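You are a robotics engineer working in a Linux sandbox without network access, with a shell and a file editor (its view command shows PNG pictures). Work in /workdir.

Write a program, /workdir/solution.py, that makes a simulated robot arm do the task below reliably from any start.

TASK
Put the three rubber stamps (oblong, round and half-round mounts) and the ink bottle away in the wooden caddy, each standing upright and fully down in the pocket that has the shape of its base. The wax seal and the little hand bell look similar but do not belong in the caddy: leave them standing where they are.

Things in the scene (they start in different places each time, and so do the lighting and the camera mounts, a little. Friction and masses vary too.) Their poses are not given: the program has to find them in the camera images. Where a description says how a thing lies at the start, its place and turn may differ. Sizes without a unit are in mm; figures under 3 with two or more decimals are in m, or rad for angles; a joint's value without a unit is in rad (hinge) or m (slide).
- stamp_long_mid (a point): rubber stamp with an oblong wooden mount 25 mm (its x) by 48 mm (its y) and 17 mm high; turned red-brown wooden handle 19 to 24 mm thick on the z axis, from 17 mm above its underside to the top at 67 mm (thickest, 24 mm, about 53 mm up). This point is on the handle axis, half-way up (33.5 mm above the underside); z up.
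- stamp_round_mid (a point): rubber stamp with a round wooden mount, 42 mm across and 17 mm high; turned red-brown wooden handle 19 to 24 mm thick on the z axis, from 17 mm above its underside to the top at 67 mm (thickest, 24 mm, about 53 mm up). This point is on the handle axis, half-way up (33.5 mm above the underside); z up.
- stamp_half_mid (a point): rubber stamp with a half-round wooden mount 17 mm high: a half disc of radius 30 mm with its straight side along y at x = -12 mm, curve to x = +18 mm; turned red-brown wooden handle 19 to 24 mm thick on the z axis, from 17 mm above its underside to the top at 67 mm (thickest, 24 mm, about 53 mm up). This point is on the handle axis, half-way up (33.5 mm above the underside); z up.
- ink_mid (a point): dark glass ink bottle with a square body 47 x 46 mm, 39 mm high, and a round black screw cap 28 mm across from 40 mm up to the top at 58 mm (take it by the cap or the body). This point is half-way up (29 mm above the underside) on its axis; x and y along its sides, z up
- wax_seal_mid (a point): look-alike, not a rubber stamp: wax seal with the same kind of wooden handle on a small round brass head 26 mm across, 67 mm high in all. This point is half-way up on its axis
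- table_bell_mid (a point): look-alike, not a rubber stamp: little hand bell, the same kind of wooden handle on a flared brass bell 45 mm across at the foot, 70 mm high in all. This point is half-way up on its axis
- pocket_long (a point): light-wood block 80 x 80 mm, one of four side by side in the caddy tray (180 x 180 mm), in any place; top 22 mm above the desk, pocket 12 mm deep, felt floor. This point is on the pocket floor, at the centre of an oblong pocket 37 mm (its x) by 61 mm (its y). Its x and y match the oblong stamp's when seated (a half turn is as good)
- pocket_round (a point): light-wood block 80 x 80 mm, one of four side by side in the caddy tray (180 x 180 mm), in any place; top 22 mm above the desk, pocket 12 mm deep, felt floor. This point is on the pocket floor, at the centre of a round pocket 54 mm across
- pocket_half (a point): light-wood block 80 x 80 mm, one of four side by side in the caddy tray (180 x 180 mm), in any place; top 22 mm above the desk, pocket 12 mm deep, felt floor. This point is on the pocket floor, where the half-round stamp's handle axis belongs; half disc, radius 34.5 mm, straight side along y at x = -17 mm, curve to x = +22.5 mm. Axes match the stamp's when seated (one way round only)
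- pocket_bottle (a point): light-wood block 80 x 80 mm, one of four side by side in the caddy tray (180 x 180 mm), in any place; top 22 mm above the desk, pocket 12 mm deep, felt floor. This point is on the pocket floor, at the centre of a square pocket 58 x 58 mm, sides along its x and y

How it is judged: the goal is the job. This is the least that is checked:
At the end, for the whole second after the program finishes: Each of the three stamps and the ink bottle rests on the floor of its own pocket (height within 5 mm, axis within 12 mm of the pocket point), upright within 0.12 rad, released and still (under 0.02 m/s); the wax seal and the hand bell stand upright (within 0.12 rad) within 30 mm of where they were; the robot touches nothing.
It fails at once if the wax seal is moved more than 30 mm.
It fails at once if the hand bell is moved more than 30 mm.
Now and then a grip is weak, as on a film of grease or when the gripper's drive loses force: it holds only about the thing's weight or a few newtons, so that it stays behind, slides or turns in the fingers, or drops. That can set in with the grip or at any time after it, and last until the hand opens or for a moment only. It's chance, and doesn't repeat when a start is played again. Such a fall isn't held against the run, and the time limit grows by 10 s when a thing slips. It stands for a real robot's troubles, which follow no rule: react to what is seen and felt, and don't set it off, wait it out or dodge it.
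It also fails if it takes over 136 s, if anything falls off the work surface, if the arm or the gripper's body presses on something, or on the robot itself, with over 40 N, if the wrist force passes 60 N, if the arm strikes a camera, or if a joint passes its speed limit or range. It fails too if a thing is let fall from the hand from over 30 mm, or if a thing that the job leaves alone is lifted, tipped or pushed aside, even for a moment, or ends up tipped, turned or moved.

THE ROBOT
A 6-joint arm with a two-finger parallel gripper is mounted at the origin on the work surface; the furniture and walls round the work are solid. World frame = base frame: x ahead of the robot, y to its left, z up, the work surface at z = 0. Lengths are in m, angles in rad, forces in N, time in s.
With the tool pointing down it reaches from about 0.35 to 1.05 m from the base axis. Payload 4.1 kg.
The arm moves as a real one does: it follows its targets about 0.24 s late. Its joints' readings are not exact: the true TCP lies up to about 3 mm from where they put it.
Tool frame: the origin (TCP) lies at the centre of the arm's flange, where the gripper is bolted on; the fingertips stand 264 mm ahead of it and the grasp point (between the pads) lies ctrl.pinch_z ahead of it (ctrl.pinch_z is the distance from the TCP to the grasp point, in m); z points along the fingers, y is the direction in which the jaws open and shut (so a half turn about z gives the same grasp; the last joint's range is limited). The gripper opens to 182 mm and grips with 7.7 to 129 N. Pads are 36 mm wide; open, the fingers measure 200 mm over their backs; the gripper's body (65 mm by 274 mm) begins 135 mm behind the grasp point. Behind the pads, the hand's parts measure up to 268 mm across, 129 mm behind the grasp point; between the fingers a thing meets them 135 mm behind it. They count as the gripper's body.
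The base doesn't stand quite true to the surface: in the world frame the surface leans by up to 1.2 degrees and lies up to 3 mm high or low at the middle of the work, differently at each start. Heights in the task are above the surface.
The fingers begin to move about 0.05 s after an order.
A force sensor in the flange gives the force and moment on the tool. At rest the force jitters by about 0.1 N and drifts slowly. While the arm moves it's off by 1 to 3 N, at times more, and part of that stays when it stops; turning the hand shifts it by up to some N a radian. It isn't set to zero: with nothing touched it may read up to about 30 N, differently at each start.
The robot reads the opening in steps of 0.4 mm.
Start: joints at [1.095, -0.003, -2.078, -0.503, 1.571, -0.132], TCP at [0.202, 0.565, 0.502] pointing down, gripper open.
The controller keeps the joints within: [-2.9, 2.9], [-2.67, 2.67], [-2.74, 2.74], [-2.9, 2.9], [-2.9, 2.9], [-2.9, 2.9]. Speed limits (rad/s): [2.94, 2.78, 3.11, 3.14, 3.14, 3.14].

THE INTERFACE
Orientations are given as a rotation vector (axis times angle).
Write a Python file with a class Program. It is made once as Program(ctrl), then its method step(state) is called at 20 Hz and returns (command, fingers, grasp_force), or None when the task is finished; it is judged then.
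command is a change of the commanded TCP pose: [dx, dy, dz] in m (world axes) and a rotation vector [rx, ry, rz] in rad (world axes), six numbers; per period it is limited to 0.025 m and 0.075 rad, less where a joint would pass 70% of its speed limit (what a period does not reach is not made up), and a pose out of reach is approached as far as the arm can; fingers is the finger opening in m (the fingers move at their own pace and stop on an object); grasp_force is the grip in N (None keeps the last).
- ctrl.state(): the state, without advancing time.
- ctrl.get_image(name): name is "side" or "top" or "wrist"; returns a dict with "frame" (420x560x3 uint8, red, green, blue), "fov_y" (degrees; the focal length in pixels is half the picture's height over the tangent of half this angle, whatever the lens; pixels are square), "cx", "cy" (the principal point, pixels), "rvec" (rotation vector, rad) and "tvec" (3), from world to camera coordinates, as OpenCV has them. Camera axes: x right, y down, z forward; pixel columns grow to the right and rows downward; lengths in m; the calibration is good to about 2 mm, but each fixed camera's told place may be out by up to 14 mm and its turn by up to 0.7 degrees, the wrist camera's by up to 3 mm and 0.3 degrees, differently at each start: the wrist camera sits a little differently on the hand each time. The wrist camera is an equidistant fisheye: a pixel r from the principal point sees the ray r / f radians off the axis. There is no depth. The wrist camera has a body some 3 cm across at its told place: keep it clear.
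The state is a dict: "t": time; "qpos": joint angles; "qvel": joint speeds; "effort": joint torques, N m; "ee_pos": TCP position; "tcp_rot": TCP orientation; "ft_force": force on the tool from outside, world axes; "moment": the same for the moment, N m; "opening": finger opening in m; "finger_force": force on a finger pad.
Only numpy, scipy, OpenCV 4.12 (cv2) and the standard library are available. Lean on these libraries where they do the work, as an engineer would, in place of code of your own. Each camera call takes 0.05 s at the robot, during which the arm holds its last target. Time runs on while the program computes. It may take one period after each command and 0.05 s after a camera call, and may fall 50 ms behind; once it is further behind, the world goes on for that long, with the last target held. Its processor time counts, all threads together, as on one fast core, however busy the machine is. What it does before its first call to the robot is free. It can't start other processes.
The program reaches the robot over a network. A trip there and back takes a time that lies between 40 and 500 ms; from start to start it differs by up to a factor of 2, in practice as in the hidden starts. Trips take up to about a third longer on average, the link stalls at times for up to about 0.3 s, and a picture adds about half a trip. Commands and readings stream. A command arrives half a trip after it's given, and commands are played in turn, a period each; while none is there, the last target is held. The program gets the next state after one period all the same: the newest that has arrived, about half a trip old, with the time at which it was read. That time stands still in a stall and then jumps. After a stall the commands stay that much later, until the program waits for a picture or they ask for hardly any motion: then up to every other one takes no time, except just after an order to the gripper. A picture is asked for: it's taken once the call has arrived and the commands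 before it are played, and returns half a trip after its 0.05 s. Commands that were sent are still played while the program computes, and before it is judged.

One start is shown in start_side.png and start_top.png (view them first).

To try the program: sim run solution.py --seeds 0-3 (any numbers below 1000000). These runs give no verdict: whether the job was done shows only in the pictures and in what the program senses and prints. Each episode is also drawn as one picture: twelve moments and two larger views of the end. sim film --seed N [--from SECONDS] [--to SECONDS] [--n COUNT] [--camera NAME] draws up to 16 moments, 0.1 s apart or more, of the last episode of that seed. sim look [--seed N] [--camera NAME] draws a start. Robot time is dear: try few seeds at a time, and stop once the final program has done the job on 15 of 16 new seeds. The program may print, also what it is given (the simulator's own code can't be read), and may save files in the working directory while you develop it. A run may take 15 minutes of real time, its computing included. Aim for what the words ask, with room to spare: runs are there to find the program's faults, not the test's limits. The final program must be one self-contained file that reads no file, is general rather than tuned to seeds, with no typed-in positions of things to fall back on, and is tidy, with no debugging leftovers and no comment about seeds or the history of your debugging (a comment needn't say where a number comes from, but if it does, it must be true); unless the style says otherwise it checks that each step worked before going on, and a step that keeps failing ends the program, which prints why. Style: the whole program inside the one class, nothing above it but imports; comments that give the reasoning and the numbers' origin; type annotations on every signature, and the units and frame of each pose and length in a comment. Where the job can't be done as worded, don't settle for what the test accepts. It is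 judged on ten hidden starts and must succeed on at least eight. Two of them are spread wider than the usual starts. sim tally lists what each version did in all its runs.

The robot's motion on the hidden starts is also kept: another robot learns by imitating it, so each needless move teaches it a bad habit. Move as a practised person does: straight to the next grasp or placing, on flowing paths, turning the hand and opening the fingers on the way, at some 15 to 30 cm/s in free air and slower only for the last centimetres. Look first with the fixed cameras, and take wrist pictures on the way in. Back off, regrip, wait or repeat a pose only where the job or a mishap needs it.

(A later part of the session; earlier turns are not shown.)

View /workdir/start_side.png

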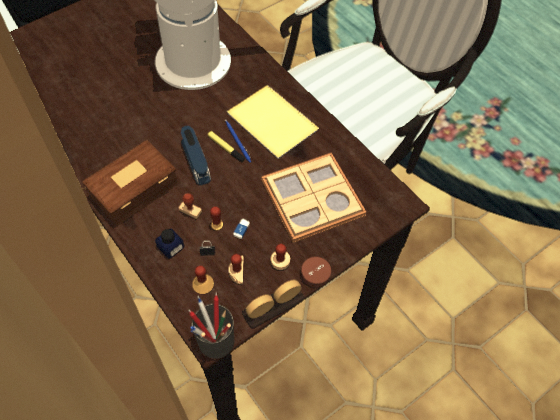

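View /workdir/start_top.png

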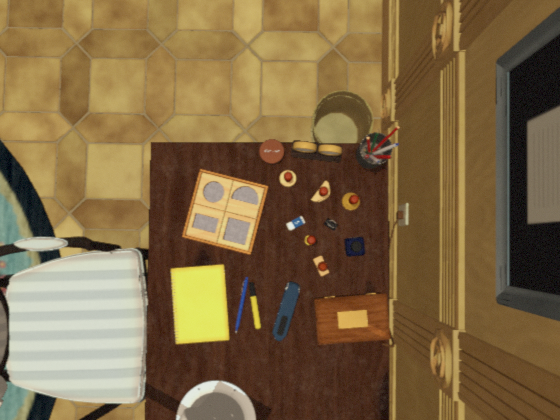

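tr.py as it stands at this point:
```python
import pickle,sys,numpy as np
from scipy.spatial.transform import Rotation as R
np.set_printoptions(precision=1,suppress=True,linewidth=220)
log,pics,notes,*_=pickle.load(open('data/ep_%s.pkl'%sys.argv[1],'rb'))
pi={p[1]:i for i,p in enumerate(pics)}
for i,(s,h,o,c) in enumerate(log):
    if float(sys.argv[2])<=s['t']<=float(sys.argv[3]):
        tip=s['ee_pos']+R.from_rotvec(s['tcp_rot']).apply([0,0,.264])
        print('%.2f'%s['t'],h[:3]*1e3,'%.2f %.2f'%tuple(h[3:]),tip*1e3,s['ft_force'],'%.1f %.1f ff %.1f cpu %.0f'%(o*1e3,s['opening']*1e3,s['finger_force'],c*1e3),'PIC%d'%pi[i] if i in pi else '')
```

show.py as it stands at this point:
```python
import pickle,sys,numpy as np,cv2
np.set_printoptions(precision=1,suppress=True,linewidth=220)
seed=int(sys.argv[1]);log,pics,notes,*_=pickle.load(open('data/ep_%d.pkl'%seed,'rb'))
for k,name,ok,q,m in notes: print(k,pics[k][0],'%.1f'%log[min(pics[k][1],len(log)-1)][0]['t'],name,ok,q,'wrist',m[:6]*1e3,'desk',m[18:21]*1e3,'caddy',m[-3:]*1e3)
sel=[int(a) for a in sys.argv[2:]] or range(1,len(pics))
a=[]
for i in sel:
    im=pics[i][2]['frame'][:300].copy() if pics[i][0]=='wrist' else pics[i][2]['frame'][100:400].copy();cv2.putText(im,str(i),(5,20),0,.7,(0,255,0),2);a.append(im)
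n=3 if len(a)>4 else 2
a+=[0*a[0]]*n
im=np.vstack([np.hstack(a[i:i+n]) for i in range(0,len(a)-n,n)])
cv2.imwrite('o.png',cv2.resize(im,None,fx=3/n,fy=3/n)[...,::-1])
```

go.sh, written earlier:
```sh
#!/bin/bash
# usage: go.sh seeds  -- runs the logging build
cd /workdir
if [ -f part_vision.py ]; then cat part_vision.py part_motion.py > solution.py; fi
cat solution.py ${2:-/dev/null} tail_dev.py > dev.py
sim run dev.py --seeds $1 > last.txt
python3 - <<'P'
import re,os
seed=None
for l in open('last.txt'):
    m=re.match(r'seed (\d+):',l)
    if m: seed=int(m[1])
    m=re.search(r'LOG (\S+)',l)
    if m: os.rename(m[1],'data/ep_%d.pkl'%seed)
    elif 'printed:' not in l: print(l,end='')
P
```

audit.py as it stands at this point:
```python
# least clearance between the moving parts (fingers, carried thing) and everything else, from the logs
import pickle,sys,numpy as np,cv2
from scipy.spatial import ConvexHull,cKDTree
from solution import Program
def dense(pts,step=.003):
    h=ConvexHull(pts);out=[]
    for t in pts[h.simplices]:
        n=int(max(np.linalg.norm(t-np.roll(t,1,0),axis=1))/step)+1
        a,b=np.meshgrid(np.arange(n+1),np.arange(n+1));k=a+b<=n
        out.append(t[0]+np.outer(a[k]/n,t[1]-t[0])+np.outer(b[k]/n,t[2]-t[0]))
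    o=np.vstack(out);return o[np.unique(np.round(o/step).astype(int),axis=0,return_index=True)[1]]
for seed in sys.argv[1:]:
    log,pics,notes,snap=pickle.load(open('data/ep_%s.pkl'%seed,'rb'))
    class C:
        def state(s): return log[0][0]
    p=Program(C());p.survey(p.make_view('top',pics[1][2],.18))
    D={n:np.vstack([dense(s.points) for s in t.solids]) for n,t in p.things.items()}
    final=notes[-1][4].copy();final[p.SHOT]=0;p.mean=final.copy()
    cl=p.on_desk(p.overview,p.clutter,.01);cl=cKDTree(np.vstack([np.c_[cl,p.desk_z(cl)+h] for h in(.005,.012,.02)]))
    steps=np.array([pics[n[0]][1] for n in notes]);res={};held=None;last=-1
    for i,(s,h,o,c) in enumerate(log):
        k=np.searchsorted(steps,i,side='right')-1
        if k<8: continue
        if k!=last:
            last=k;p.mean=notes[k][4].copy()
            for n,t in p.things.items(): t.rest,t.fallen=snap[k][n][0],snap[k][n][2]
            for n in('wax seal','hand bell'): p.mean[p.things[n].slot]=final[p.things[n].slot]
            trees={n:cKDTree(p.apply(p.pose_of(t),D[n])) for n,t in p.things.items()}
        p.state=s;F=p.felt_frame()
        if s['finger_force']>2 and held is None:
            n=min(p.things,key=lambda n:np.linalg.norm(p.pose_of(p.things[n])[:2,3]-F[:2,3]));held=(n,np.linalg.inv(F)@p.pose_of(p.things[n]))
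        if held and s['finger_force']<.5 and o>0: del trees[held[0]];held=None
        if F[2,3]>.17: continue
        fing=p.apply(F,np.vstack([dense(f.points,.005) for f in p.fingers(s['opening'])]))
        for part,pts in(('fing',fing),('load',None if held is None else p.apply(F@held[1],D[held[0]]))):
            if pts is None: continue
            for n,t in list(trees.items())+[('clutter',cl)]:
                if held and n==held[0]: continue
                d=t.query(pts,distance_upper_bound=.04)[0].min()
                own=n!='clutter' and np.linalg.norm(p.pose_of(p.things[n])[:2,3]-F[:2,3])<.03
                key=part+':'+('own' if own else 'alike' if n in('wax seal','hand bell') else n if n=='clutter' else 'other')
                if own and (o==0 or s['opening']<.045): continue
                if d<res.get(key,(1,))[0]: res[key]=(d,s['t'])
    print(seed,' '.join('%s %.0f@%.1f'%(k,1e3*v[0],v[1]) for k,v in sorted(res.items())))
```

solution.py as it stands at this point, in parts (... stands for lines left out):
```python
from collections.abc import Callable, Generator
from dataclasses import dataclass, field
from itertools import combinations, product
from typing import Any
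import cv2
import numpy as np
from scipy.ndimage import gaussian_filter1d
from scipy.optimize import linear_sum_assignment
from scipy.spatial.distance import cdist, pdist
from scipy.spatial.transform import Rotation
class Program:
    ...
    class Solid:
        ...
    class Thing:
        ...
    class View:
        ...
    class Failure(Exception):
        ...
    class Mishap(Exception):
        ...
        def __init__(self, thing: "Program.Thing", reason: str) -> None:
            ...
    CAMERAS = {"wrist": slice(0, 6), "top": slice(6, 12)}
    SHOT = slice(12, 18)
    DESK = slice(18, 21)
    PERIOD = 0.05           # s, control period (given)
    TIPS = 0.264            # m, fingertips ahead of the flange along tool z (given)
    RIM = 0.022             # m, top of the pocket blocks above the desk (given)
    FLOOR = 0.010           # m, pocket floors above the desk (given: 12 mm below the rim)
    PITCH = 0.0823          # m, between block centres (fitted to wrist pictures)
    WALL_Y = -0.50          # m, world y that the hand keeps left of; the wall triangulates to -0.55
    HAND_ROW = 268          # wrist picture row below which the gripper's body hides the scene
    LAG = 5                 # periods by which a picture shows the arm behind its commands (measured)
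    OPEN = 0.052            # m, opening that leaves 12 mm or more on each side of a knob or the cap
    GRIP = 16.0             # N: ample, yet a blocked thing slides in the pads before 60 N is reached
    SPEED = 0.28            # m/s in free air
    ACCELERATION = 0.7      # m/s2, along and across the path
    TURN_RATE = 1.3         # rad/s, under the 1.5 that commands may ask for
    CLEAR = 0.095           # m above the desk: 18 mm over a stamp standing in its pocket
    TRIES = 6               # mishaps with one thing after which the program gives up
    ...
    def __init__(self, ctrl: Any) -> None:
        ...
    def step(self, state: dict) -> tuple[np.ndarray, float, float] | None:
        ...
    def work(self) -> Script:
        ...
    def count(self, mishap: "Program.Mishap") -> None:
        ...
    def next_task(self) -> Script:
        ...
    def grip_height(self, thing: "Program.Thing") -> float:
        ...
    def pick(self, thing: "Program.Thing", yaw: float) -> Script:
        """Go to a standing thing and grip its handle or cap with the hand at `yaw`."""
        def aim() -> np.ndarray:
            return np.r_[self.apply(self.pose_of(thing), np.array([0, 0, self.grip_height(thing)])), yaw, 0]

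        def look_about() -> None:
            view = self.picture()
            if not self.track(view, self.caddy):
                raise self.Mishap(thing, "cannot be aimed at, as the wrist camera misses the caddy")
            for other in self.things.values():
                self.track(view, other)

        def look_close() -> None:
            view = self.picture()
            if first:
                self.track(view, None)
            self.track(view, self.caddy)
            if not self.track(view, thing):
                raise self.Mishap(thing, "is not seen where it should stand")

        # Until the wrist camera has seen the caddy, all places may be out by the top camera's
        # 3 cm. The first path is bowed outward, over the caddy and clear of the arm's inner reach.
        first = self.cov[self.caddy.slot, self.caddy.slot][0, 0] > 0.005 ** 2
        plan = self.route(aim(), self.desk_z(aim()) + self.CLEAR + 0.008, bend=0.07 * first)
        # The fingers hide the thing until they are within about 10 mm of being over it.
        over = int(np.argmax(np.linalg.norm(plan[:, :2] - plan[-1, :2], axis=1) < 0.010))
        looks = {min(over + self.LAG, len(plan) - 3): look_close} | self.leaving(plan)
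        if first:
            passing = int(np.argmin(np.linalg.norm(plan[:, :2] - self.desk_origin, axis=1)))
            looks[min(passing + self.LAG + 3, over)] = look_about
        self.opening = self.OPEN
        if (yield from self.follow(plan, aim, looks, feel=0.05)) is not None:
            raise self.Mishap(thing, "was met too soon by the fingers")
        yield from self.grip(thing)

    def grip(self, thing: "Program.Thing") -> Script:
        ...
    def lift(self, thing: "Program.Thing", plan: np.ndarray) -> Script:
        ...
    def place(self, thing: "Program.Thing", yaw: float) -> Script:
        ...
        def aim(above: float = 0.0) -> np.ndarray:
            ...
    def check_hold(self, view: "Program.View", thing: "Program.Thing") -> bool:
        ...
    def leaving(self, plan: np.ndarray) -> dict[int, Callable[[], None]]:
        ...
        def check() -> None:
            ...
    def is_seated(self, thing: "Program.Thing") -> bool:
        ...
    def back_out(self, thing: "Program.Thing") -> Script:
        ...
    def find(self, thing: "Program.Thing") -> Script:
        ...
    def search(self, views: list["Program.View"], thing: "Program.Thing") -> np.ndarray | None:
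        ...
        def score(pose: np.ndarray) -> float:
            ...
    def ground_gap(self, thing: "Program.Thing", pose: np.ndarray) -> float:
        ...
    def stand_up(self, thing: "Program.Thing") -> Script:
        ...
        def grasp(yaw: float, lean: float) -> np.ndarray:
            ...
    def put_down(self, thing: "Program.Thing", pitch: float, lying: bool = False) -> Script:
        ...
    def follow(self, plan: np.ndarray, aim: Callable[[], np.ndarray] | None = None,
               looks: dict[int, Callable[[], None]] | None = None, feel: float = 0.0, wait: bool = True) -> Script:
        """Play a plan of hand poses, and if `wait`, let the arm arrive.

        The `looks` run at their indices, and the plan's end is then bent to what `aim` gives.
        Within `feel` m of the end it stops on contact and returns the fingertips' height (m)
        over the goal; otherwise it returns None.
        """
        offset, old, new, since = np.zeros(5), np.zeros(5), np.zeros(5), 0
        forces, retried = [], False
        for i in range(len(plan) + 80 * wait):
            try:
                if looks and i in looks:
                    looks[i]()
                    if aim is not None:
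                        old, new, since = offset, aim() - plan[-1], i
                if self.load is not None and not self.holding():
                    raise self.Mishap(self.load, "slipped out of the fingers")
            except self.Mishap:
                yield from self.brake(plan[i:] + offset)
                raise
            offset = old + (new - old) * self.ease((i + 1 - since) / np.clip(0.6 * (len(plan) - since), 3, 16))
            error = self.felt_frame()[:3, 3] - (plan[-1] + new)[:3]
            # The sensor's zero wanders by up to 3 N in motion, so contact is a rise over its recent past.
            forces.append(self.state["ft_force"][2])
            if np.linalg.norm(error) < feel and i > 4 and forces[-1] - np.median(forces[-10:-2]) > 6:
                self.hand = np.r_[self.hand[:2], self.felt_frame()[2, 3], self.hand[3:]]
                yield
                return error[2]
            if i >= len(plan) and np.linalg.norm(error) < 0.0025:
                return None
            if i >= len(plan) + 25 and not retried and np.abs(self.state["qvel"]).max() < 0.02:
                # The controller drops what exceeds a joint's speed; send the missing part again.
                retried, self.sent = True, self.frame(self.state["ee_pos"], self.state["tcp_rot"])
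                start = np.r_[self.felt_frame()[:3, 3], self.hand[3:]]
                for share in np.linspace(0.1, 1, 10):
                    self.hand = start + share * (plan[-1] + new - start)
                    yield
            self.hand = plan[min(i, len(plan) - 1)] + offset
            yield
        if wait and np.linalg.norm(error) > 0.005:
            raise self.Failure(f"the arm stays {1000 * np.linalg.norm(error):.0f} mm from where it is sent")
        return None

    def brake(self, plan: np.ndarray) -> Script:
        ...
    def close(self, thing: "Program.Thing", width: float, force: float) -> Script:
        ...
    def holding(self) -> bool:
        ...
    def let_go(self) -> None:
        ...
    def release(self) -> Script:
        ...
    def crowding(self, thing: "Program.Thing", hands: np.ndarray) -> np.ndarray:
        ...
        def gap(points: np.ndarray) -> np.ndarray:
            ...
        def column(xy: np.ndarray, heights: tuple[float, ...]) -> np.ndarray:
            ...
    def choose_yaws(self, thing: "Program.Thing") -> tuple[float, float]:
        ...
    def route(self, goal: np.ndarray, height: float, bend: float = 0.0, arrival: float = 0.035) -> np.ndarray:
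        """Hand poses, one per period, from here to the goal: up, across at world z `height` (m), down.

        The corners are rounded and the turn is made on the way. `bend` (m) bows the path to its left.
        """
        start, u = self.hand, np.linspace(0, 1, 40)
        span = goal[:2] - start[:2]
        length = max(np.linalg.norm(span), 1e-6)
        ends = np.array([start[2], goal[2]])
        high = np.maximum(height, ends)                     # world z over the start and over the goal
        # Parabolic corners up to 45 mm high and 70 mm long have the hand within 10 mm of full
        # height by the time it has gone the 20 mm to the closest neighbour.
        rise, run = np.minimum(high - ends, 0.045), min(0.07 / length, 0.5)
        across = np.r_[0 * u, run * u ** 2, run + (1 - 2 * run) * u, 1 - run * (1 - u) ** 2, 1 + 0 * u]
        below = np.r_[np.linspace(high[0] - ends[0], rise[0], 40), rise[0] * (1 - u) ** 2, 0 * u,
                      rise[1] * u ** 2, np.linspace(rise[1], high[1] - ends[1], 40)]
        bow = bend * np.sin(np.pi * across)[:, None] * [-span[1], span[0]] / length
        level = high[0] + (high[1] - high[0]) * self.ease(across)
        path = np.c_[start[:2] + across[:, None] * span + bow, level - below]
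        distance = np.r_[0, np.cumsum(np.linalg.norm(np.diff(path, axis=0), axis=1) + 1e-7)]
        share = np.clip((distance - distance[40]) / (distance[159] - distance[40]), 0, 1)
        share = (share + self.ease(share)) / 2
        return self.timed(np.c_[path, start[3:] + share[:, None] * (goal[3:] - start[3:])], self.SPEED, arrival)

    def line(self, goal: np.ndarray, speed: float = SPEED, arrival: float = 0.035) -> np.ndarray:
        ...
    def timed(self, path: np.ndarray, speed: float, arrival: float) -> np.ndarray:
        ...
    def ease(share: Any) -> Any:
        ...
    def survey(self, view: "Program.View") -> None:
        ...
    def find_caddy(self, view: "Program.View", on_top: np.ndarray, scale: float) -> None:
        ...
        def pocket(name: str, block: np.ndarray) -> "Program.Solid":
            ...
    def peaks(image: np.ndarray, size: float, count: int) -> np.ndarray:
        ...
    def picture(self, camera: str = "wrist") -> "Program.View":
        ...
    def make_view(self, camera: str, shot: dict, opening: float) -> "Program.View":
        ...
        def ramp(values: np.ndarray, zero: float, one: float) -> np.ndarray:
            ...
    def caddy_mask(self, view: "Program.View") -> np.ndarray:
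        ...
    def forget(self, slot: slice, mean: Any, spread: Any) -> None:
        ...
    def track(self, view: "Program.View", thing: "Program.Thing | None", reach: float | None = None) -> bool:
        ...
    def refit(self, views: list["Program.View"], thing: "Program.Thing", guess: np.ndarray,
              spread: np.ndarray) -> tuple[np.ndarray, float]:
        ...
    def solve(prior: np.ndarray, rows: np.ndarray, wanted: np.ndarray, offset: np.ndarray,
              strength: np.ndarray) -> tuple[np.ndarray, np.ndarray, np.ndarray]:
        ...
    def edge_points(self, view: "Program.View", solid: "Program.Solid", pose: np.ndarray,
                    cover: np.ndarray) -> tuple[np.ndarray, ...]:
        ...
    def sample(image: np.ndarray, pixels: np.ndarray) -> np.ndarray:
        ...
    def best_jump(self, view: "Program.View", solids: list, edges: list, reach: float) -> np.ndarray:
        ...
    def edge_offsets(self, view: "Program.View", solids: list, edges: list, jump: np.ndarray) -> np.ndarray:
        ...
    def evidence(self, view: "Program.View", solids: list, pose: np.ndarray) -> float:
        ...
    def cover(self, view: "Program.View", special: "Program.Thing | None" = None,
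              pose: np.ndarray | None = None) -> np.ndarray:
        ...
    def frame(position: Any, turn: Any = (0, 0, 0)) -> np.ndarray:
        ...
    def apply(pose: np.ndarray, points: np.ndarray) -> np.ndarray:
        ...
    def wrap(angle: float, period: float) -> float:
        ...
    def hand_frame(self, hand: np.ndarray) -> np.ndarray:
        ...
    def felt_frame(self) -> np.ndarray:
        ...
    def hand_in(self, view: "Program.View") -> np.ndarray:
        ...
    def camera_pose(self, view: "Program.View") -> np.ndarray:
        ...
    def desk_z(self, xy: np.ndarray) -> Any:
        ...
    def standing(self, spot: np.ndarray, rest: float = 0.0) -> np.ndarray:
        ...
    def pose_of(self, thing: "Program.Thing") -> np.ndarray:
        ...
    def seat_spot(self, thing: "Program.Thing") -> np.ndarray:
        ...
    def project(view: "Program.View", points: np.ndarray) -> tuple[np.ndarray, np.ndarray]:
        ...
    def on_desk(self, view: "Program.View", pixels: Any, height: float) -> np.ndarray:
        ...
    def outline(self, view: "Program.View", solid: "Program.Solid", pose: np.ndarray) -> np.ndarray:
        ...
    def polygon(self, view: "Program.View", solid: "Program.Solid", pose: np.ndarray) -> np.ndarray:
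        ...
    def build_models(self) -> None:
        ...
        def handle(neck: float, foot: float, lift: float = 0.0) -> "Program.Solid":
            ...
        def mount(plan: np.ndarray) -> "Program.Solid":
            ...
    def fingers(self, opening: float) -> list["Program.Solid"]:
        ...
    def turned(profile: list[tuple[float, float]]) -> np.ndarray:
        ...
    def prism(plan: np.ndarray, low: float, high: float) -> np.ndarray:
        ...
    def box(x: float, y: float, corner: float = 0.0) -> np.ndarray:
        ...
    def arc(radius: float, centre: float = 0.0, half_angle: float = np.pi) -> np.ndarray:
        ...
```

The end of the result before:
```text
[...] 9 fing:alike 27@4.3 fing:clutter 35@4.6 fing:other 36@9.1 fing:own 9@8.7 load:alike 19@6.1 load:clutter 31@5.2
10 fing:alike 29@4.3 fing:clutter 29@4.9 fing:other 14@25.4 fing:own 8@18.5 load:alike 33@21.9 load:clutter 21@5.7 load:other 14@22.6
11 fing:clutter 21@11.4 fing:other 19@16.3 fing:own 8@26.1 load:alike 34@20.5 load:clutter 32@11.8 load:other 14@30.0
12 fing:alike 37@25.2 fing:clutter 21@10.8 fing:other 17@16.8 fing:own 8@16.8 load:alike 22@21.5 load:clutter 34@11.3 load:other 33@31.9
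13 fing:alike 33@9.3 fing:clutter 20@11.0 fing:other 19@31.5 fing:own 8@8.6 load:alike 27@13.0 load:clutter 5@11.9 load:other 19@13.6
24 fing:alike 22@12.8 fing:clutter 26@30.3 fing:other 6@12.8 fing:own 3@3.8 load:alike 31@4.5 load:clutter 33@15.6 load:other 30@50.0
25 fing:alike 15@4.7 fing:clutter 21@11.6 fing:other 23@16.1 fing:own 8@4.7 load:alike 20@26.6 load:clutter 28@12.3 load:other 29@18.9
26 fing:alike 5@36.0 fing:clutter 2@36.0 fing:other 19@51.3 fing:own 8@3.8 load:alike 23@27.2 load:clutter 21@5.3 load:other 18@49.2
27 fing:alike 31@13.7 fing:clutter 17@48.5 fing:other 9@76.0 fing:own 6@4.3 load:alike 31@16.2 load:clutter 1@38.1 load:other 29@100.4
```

```bash
cd /workdir && export OMP_NUM_THREADS=1 OPENBLAS_NUM_THREADS=1; python3 tr.py 24 2.4 4.5 | cut -c1-120;  python3 show.py 24 2 3 | cut -c1-150 | sed -n 8,19p; python3 tr.py 13 11.5 12.3 | cut -c1-120; python3 show.py 13 7 8 1 >/dev/null
```

View /workdir/o.png

```text
2.42 [424.2 105.5 120.1] 1.23 0.00 [408.2 200.1 147.8] [-1.2 -0.8  2.8] 52.0 52.1 ff 0.0 cpu 0 
2.48 [425.8  92.  117.2] 1.23 0.00 [412.1 184.9 144.3] [-1.1  0.9  3.4] 52.0 52.1 ff 0.0 cpu 0 
2.53 [427.2  78.4 114.4] 1.23 0.00 [415.2 171.8 141. ] [-0.7 -0.7  2.4] 52.0 52.1 ff 0.0 cpu 0 
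2.58 [428.5  64.8 111.8] 1.23 0.00 [417.9 158.6 137.6] [-0.9  0.1  3.3] 52.0 52.1 ff 0.0 cpu 0 
2.63 [429.7  51.1 109.5] 1.23 0.00 [420.3 145.3 134.1] [-1.   0.2  3. ] 52.0 52.1 ff 0.0 cpu 0 
2.67 [430.7  37.4 107.3] 1.23 0.00 [422.1 134.1 131.2] [-0.9 -0.2  1.6] 52.0 52.1 ff 0.0 cpu 0 
2.73 [431.6  23.6 105.4] 1.23 0.00 [424.4 118.5 127.4] [0.  0.4 2.5] 52.0 52.1 ff 0.0 cpu 0 
2.78 [432.4   9.8 103.7] 1.23 0.00 [426.1 105.  124.3] [1.2 0.2 1. ] 52.0 52.1 ff 0.0 cpu 0 
2.83 [433.1  -4.  102. ] 1.23 0.00 [427.7  91.4 121.3] [ 0.3 -0.3  0.7] 52.0 52.1 ff 0.0 cpu 0 
2.88 [433.8 -17.7  99.4] 1.23 0.00 [429.2  77.8 118.6] [-1.2 -0.8  0.9] 52.0 52.1 ff 0.0 cpu 0 
2.93 [434.9 -30.8  96.1] 1.23 0.00 [430.5  64.2 116.1] [-0.2 -0.6  2.1] 52.0 52.1 ff 0.0 cpu 35 PIC2
3.12 [436.9 -42.4  92.2] 1.23 0.00 [434.2  14.5 108.3] [-0.8 -2.3  2.5] 52.0 52.1 ff 0.0 cpu 0 
3.17 [439.4 -52.2  87.8] 1.23 0.00 [434.4   3.7 106.5] [-0.6 -3.   2.3] 52.0 52.1 ff 0.0 cpu 0 
3.22 [442.2 -60.2  82.6] 1.23 0.00 [434.6  -4.4 105.1] [-1.7 -0.9  1.9] 52.0 52.1 ff 0.0 cpu 0 
3.26 [444.8 -66.4  76.6] 1.23 0.00 [435.  -10.5 104.2] [-0.4  1.3  2.6] 52.0 52.1 ff 0.0 cpu 0 
3.32 [446.9 -70.6  70. ] 1.23 0.00 [436.3 -19.6 102.7] [-0.4  0.2  3.3] 52.0 52.1 ff 0.0 cpu 0 
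3.37 [448.4 -72.7  64.2] 1.23 0.00 [437.3 -28.1 100.3] [-1.  -1.3  3.4] 52.0 52.1 ff 0.0 cpu 0 
3.42 [448.8 -73.3  59. ] 1.23 0.00 [438.2 -36.8  96.6] [-1.1 -1.   3.1] 52.0 52.1 ff 0.0 cpu 0 
3.47 [449.4 -74.1  55. ] 1.23 0.00 [438.9 -44.9  91.8] [-1.3 -2.6  3.3] 52.0 52.1 ff 0.0 cpu 33 PIC3
3.63 [450.6 -75.4  51.8] 1.23 0.00 [440.9 -63.8  71.8] [-0.5 -1.9  1.2] 52.0 52.1 ff 0.0 cpu 0 
3.68 [451.2 -76.1  49.2] 1.23 0.00 [440.9 -66.5  66.6] [-1.3 -0.5  0.8] 52.0 52.1 ff 0.0 cpu 0 
3.73 [451.2 -76.1  46.9] 1.23 0.00 [441.2 -68.4  62.9] [-1.3 -1.2  0.9] 52.0 52.1 ff 0.0 cpu 0 
3.78 [451.2 -76.1  44.8] 1.23 0.00 [442.3 -69.9  60.6] [-1.4 -1.   1.7] 52.0 52.1 ff 0.0 cpu 1 
3.83 [451.2 -76.1  44.8] 1.23 0.00 [444.5 -71.3  59. ] [-0.7 -0.1  2. ] 52.0 52.1 ff 0.0 cpu 0 
3.88 [451.2 -76.1  44.8] 1.23 0.00 [446.8 -72.7  57.2] [-0.5 -0.7  2.3] 52.0 52.1 ff 0.0 cpu 0 
3.93 [451.2 -76.1  44.8] 1.23 0.00 [448.5 -73.8  54.9] [-0.9 -0.5  2.4] 52.0 52.1 ff 0.0 cpu 0 
3.98 [451.2 -76.1  44.8] 1.23 0.00 [449.5 -74.5  52.3] [-1.  -0.6  1.6] 52.0 52.1 ff 0.0 cpu 0 
4.03 [451.2 -76.1  44.8] 1.23 0.00 [449.7 -74.9  49.7] [-0.6 -1.2  1.4] 52.0 52.1 ff 0.0 cpu 1 
4.08 [451.2 -76.1  44.8] 1.23 0.00 [449.7 -75.1  47.7] [-0.8 -0.9  1. ] 52.0 52.1 ff 0.0 cpu 0 
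4.13 [451.2 -76.1  44.8] 1.23 0.00 [449.8 -75.3  46.5] [-1.4 -0.8  1.7] 0.0 52.1 ff 0.0 cpu 0 
4.18 [451.2 -76.1  44.8] 1.23 0.00 [450.  -75.4  45.9] [-1.4 -1.3  1.8] 0.0 52.1 ff 0.0 cpu 0 
4.23 [451.2 -76.1  44.8] 1.23 0.00 [450.3 -75.5  45.7] [-0.8 -1.4  1.9] 0.0 51.7 ff 0.0 cpu 0 
4.28 [451.2 -76.1  44.8] 1.23 0.00 [450.5 -75.6  45.8] [-1.  -1.1  2.5] 0.0 45.2 ff 0.0 cpu 0 
4.33 [451.2 -76.1  44.8] 1.23 0.00 [450.7 -75.7  45.8] [-1.2 -1.3  2.1] 0.0 34.9 ff 0.0 cpu 0 
4.38 [451.2 -76.1  46.4] 1.23 0.00 [450.9 -75.8  45.8] [-1.6 -0.6  1.6] 0.0 26.0 ff 16.0 cpu 14 PIC4
2 wrist 2.9 caddy True [1.0, 0.87, 1.0, 0.89, 0.87] wrist [-0.3 -0.3  0.9  0.1 -1.  -0.3] desk [ 3.3 10.6 14.4] caddy [558.7  77.6   7.9]
2 wrist 2.9 oblong stamp False None wrist [-0.3 -0.3  0.9  0.1 -1.  -0.3] desk [ 3.3 10.6 14.4] caddy [558.7  77.6   7.9]
2 wrist 2.9 round stamp False None wrist [-0.3 -0.3  0.9  0.1 -1.  -0.3] desk [ 3.3 10.6 14.4] caddy [558.7  77.6   7.9]
2 wrist 2.9 half-round stamp False None wrist [-0.3 -0.3  0.9  0.1 -1.  -0.3] desk [ 3.3 10.6 14.4] caddy [558.7  77.6   7.9]
2 wrist 2.9 ink bottle False None wrist [-0.3 -0.3  0.9  0.1 -1.  -0.3] desk [ 3.3 10.6 14.4] caddy [558.7  77.6   7.9]
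2 wrist 2.9 wax seal False None wrist [-0.3 -0.3  0.9  0.1 -1.  -0.3] desk [ 3.3 10.6 14.4] caddy [558.7  77.6   7.9]
2 wrist 2.9 hand bell False None wrist [-0.3 -0.3  0.9  0.1 -1.  -0.3] desk [ 3.3 10.6 14.4] caddy [558.7  77.6   7.9]
3 wrist 3.5 fingers True [0.89, 1.0] wrist [ 2.4  2.   0.3  0.1  1.5 -0.1] desk [ 4.5 12.6 13.5] caddy [561.4  74.4   8.1]
3 wrist 3.5 caddy True [1.0, 0.89, 0.96, 0.89, 0.91] wrist [ 2.4  2.   0.3 -0.1  1.3  0.4] desk [ 4.7 13.8 13.6] caddy [561.   74.3   7.9]
3 wrist 3.5 ink bottle True [1.0, 0.76] wrist [2.4 2.  0.3 0.  1.3 0.3] desk [ 4.6 13.9 14.8] caddy [561.1  74.3   8.1]
4 wrist 4.4 ink bottle True [1.0, 0.7] wrist [2.5 2.1 0.3 0.1 1.1 0.3] desk [ 4.3 15.9 14.6] caddy [561.2  74.3   8. ]
5 wrist 6.5 ink bottle False None wrist [2.5 2.1 0.3 0.1 1.1 0.3] desk [ 4.3 15.9 14.6] caddy [561.2  74.3   8. ]
11.50 [ 540.1 -224.6   45.3] -0.39 0.00 [ 541.2 -224.6   30.8] [ 1.5 14.   9.5] 0.0 23.4 ff 16.0 cpu 0 
11.56 [ 540.1 -224.6   53.6] -0.39 0.00 [ 541.2 -224.6   30.8] [ 1.6 13.9  9.7] 0.0 23.4 ff 16.0 cpu 0 
11.61 [ 540.1 -224.6   63.7] -0.39 0.00 [ 541.2 -224.6   30.8] [ 1.6 13.8  9.5] 0.0 23.4 ff 16.0 cpu 0 
11.66 [ 540.1 -224.6   75.4] -0.39 0.00 [ 541.2 -224.6   31.1] [ 4.5 12.9  1.5] 0.0 23.4 ff 16.0 cpu 0 
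11.71 [ 540.1 -224.4   86.2] -0.40 0.00 [ 540.1 -224.    31.8] [ 4.2 12.5  0.3] 0.0 23.4 ff 16.0 cpu 0 
11.76 [ 540.4 -222.8   94.8] -0.42 0.00 [ 538.5 -223.    34.1] [ 5.1 13.2 -1. ] 0.0 23.4 ff 16.0 cpu 0 
11.81 [ 541.1 -219.7  102.2] -0.44 0.00 [ 537.2 -222.2   38.7] [ 4.9 13.   0.3] 0.0 23.4 ff 16.0 cpu 0 
11.86 [ 542.  -215.2  108.5] -0.46 0.00 [ 535.8 -221.5   44.8] [ 5.8 12.9  0. ] 0.0 23.4 ff 16.0 cpu 0 
11.91 [ 543.2 -209.   114. ] -0.49 0.00 [ 534.4 -220.6   52.1] [ 4.3 13.5  0.2] 0.0 23.4 ff 16.0 cpu 0 
11.96 [ 544.7 -201.2  118.5] -0.52 0.00 [ 534.1 -220.5   61. ] [ 4.3 12.   0.9] 0.0 23.4 ff 16.0 cpu 0 
12.01 [ 546.6 -191.6  122.1] -0.55 0.00 [ 534.6 -220.8   70.7] [ 4.4 13.   0.5] 0.0 23.4 ff 16.0 cpu 0 
12.05 [ 548.7 -181.1  124.4] -0.59 0.00 [ 535.1 -221.1   78.5] [ 4.4 11.4  1.8] 0.0 23.4 ff 16.0 cpu 0 
12.11 [ 550.8 -170.6  125.7] -0.63 0.00 [ 535.4 -221.2   88.5] [ 4.8 11.7  2.2] 0.0 23.4 ff 16.0 cpu 0 
12.16 [ 552.9 -160.2  126.3] -0.67 0.00 [ 535.7 -219.6   96. ] [ 4.4 11.6  2.5] 0.0 23.4 ff 16.0 cpu 0 
12.20 [ 554.9 -150.   126.3] -0.72 0.00 [ 536.3 -216.5  101.4] [ 4.6 11.8  2.7] 0.0 23.4 ff 16.0 cpu 0 
12.26 [ 556.9 -139.9  126.3] -0.76 0.00 [ 537.8 -209.7  107.7] [ 4.  11.   1.9] 0.0 23.4 ff 16.0 cpu 0 
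12.30 [ 558.9 -130.   126.3] -0.80 0.00 [ 539.2 -203.5  111.4] [ 4.5 11.4  3.4] 0.0 23.4 ff 16.0 cpu 0
```

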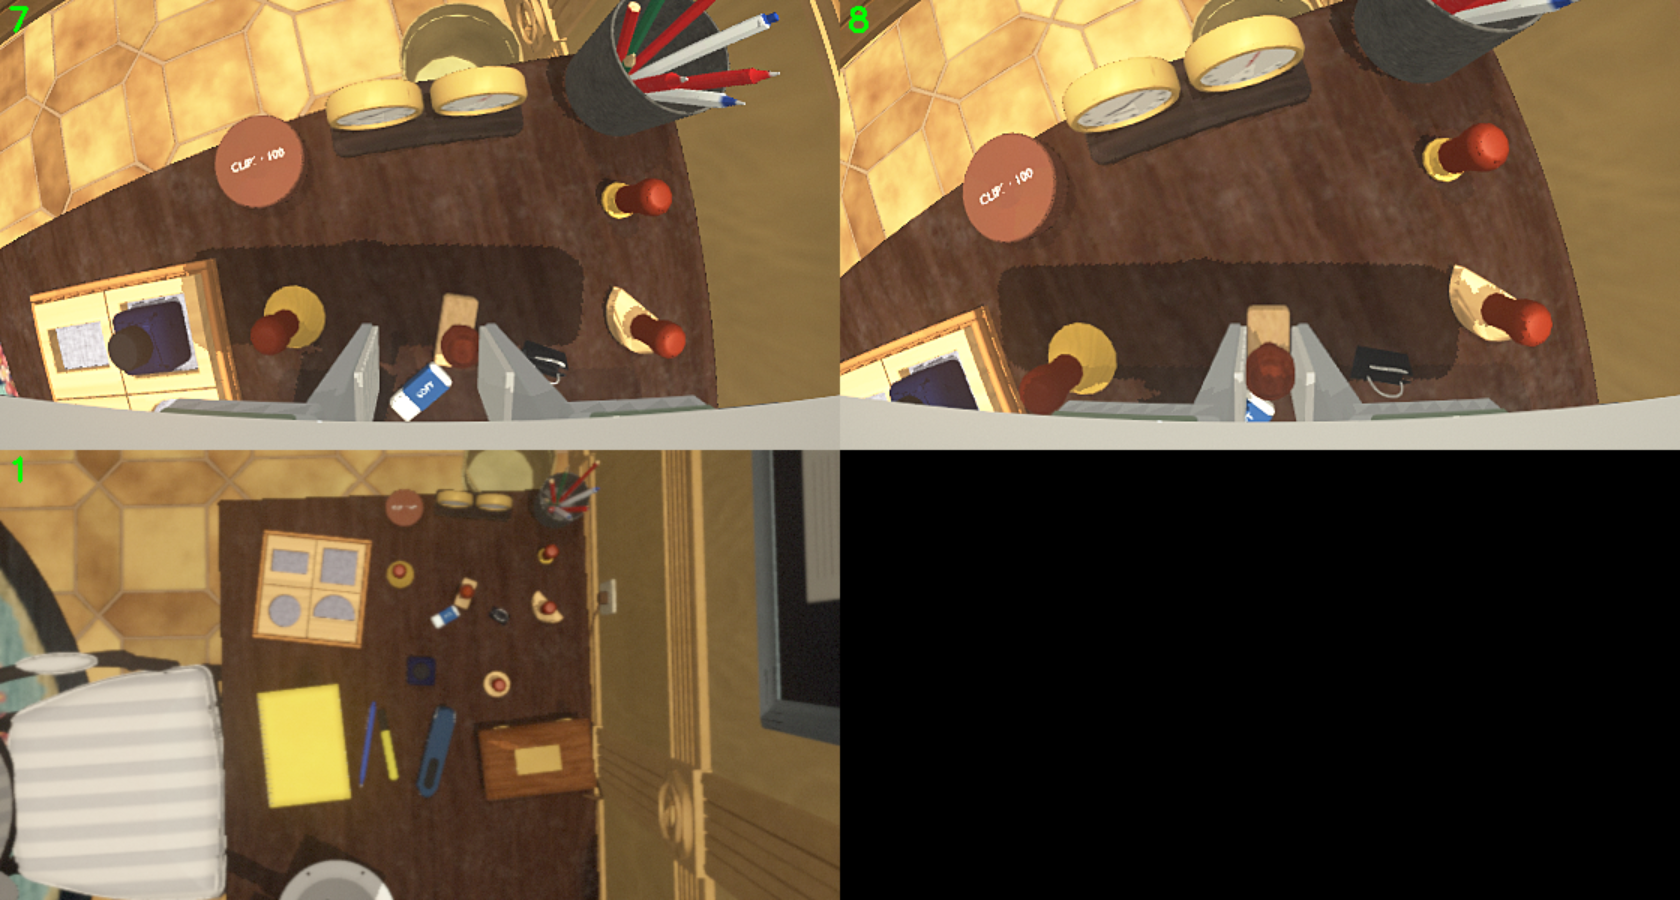

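```bash
cd /workdir && python3 - <<'E'
s=open('solution.py').read()
def rep(a,b):
    global s
    assert s.count(a)==1,(s.count(a),a)
    s=s.replace(a,b)
rep('''        # 3 cm. The first path is bowed outward, over the caddy and clear of the arm's inner reach.
''','''        # 3 cm. The first path is bowed outward, over the caddy and clear of the arm's inner reach,
        # and comes in higher, to leave room for the correction.
''')
rep("self.CLEAR + 0.008, bend=0.07 * first)","self.CLEAR + 0.008 + 0.03 * first, bend=0.07 * first)")
rep('''            offset = old + (new - old) * self.ease((i + 1 - since) / np.clip(0.6 * (len(plan) - since), 3, 16))
''','''            offset = old + (new - old) * self.ease((i + 1 - since) / np.clip(low - since, 4, 16))
''')
rep('''        forces, retried = [], False
''','''        forces, retried = [], False
        # A correction is to be complete 40 mm before the end, where the fingers reach a knob.
        low = int(np.argmax(np.linalg.norm(plan[:, :3] - plan[-1, :3], axis=1) < 0.04))
''')
rep('''        path = np.c_[start[:2] + across[:, None] * span + bow, level - below]
''','''        # Rising from rest, joint friction swings the hand some 7 mm inward (measured); lead against that.
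        lead = 0.006 * (1 - np.exp((below - below[0]) / 0.008)) * (1 - self.ease(across))
        lead = lead.clip(0)[:, None] * start[:2] / np.linalg.norm(start[:2]) * (np.arange(200) < 120)[:, None]
        path = np.c_[start[:2] + across[:, None] * span + bow + lead, level - below]
''')
open('solution.py','w').write(s)
E
python3 - <<'E'
s=open('/workdir/solution.py').read()
a=s.index("        lead = 0.006 * (1 - np.exp");b=s.index("        path = np.c_[start[:2] + across")
s=s[:a]+'''        risen = np.maximum.accumulate(below[0] - below)
        lead = np.outer(0.006 * (1 - np.exp(-risen / 0.008)) * (1 - self.ease(across)), start[:2] / np.hypot(*start[:2]))
'''+s[b:]
open('/workdir/solution.py','w').write(s)
E
cat > liftdrift.py <<'E'
import pickle,sys,numpy as np
from scipy.spatial.transform import Rotation as R
np.set_printoptions(precision=1,suppress=True,linewidth=200)
A={0:[],1:[]}
for seed in sys.argv[1:]:
    log=pickle.load(open('data/ep_%s.pkl'%seed,'rb'))[0]
    o=np.array([l[2] for l in log]);H=np.array([l[1] for l in log])
    tip=np.array([l[0]['ee_pos']+R.from_rotvec(l[0]['tcp_rot']).apply([0,0,.264]) for l in log])
    for i in np.nonzero((o[1:]==0)!=(o[:-1]==0))[0]:
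        j=i+np.argmax(H[i:,2]>H[i,2]+.001)+2;seg=tip[j:j+25]-tip[min(j,len(tip)-1)]
        if len(seg)<20 or seg[:,2].max()<.04 or abs(H[i,4])>.01: continue
        seg=seg[:np.argmax(seg[:,2]>.04)+1];u=tip[j,:2]/np.hypot(*tip[j,:2])
        A[int(o[i+1]==0)].append([np.interp([.003,.006,.01,.02,.03],np.maximum.accumulate(seg[:,2]),seg[:,:2]@w)*1e3 for w in(u,[-u[1],u[0]])])
for k,n in((1,'lift'),(0,'leave')):
    a=np.array(A[k]);print(n,len(a),'rad mean',a[:,0].mean(0),'min',a[:,0].min(0),'max',a[:,0].max(0),'tan max',np.abs(a[:,1]).max(0))
E
python3 liftdrift.py 6 7 8 10 11 12 13 24 25 26; ./go.sh 28-30 patch_drop.py;  python3 liftdrift.py 28 29 30; python3 audit.py 28 29 30
```

```text
lift 43 rad mean [-3.1 -4.4 -5.5 -7.2 -7.3] min [-5.6 -7.6 -8.8 -9.5 -8.7] max [-1.  -1.5 -1.5 -1.2 -0.6] tan max [1.4 1.7 2.  2.1 1.8]
leave 39 rad mean [-3.2 -4.4 -4.9 -5.6 -6.3] min [-6.5 -7.5 -7.9 -8.1 -9.3] max [ 0.   0.1  0.  -1.  -1.7] tan max [ 1.4  1.6  2.3  8.7 17.3]
seed 28: ran (57.16 s, 1.79 s of it while the program computed)
  peaks (forces smoothed over 0.04 s; joint_speed as a share of its limit): {'wrist_N': 10.73, 'joint_speed': 0.65}
    forced drop ink bottle 12.3917
    13.0 s: the ink bottle slipped out of the fingers.
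    search [(1713, 2.11), (2018, 1.42), (2306, 1.67), (2421, 1.61), (2546, 1.69)] [[-0.293, 0.949, -0.118], [0.569, -0.237, 0.025]]
    All four things are in their pockets.
    holds [(-0.9, 0.0, 0.97), (0.1, 0.03, 0.95), (-0.3, 0.0, 0.71), (-0.1, 0.01, 1.0)]
seed 29: stopped at 37.10 s: the force at the wrist passed 60 N (37.1 s, 2.02 s of it while the program computed)
  peaks (forces smoothed over 0.04 s; joint_speed as a share of its limit): {'wrist_N': 61.41, 'joint_speed': 0.31}
    forced drop oblong stamp 6.775
    7.4 s: the oblong stamp slipped out of the fingers.
    search [(1334, 1.54), (1349, 1.56), (1354, 1.56), (1381, 1.55), (1392, 1.55)] [[-0.064, -0.998, 0.022], [0.592, -0.023, 0.016]]
    search [(678, 2.03), (825, 1.62), (1598, 1.77), (1723, 1.91), (1729, 1.9)] [[0.202, 0.923, -0.326], [0.612, -0.188, 0.035]]
seed 30: stopped at 27.52 s: the force at the wrist passed 60 N (27.52 s, 0.92 s of it while the program computed)
  peaks (forces smoothed over 0.04 s; joint_speed as a share of its limit): {'wrist_N': 62.52, 'joint_speed': 0.34}
    forced drop oblong stamp 20.5083
    21.1 s: the oblong stamp slipped out of the fingers.
    search [(1051, 1.62), (1107, 1.5), (1296, 1.62)] [[0.388, -0.921, -0.046], [0.637, -0.278, 0.018]]
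seed 28 drawn, picture: /workdir/pics/film_50_28.png
seed 29 drawn, picture: /workdir/pics/film_50_29.png
seed 30 drawn, picture: /workdir/pics/film_50_30.png
3 run
28 fing:clutter 1@21.5 fing:other 0@28.4 fing:own 8@10.7 load:alike 37@50.9 load:clutter 4@28.1 load:other 25@27.9
Traceback (most recent call last):
  File "/workdir/liftdrift.py", line 6, in <module>
    log=pickle.load(open('data/ep_%s.pkl'%seed,'rb'))[0]
                    ~~~~^^^^^^^^^^^^^^^^^^^^^^^^^^^^
FileNotFoundError: [Errno 2] No such file or directory: 'data/ep_29.pkl'
Traceback (most recent call last):
  File "/workdir/audit.py", line 13, in <module>
    log,pics,notes,snap=pickle.load(open('data/ep_%s.pkl'%seed,'rb'))
                                    ~~~~^^^^^^^^^^^^^^^^^^^^^^^^^^^^
FileNotFoundError: [Errno 2] No such file or directory: 'data/ep_29.pkl'
```

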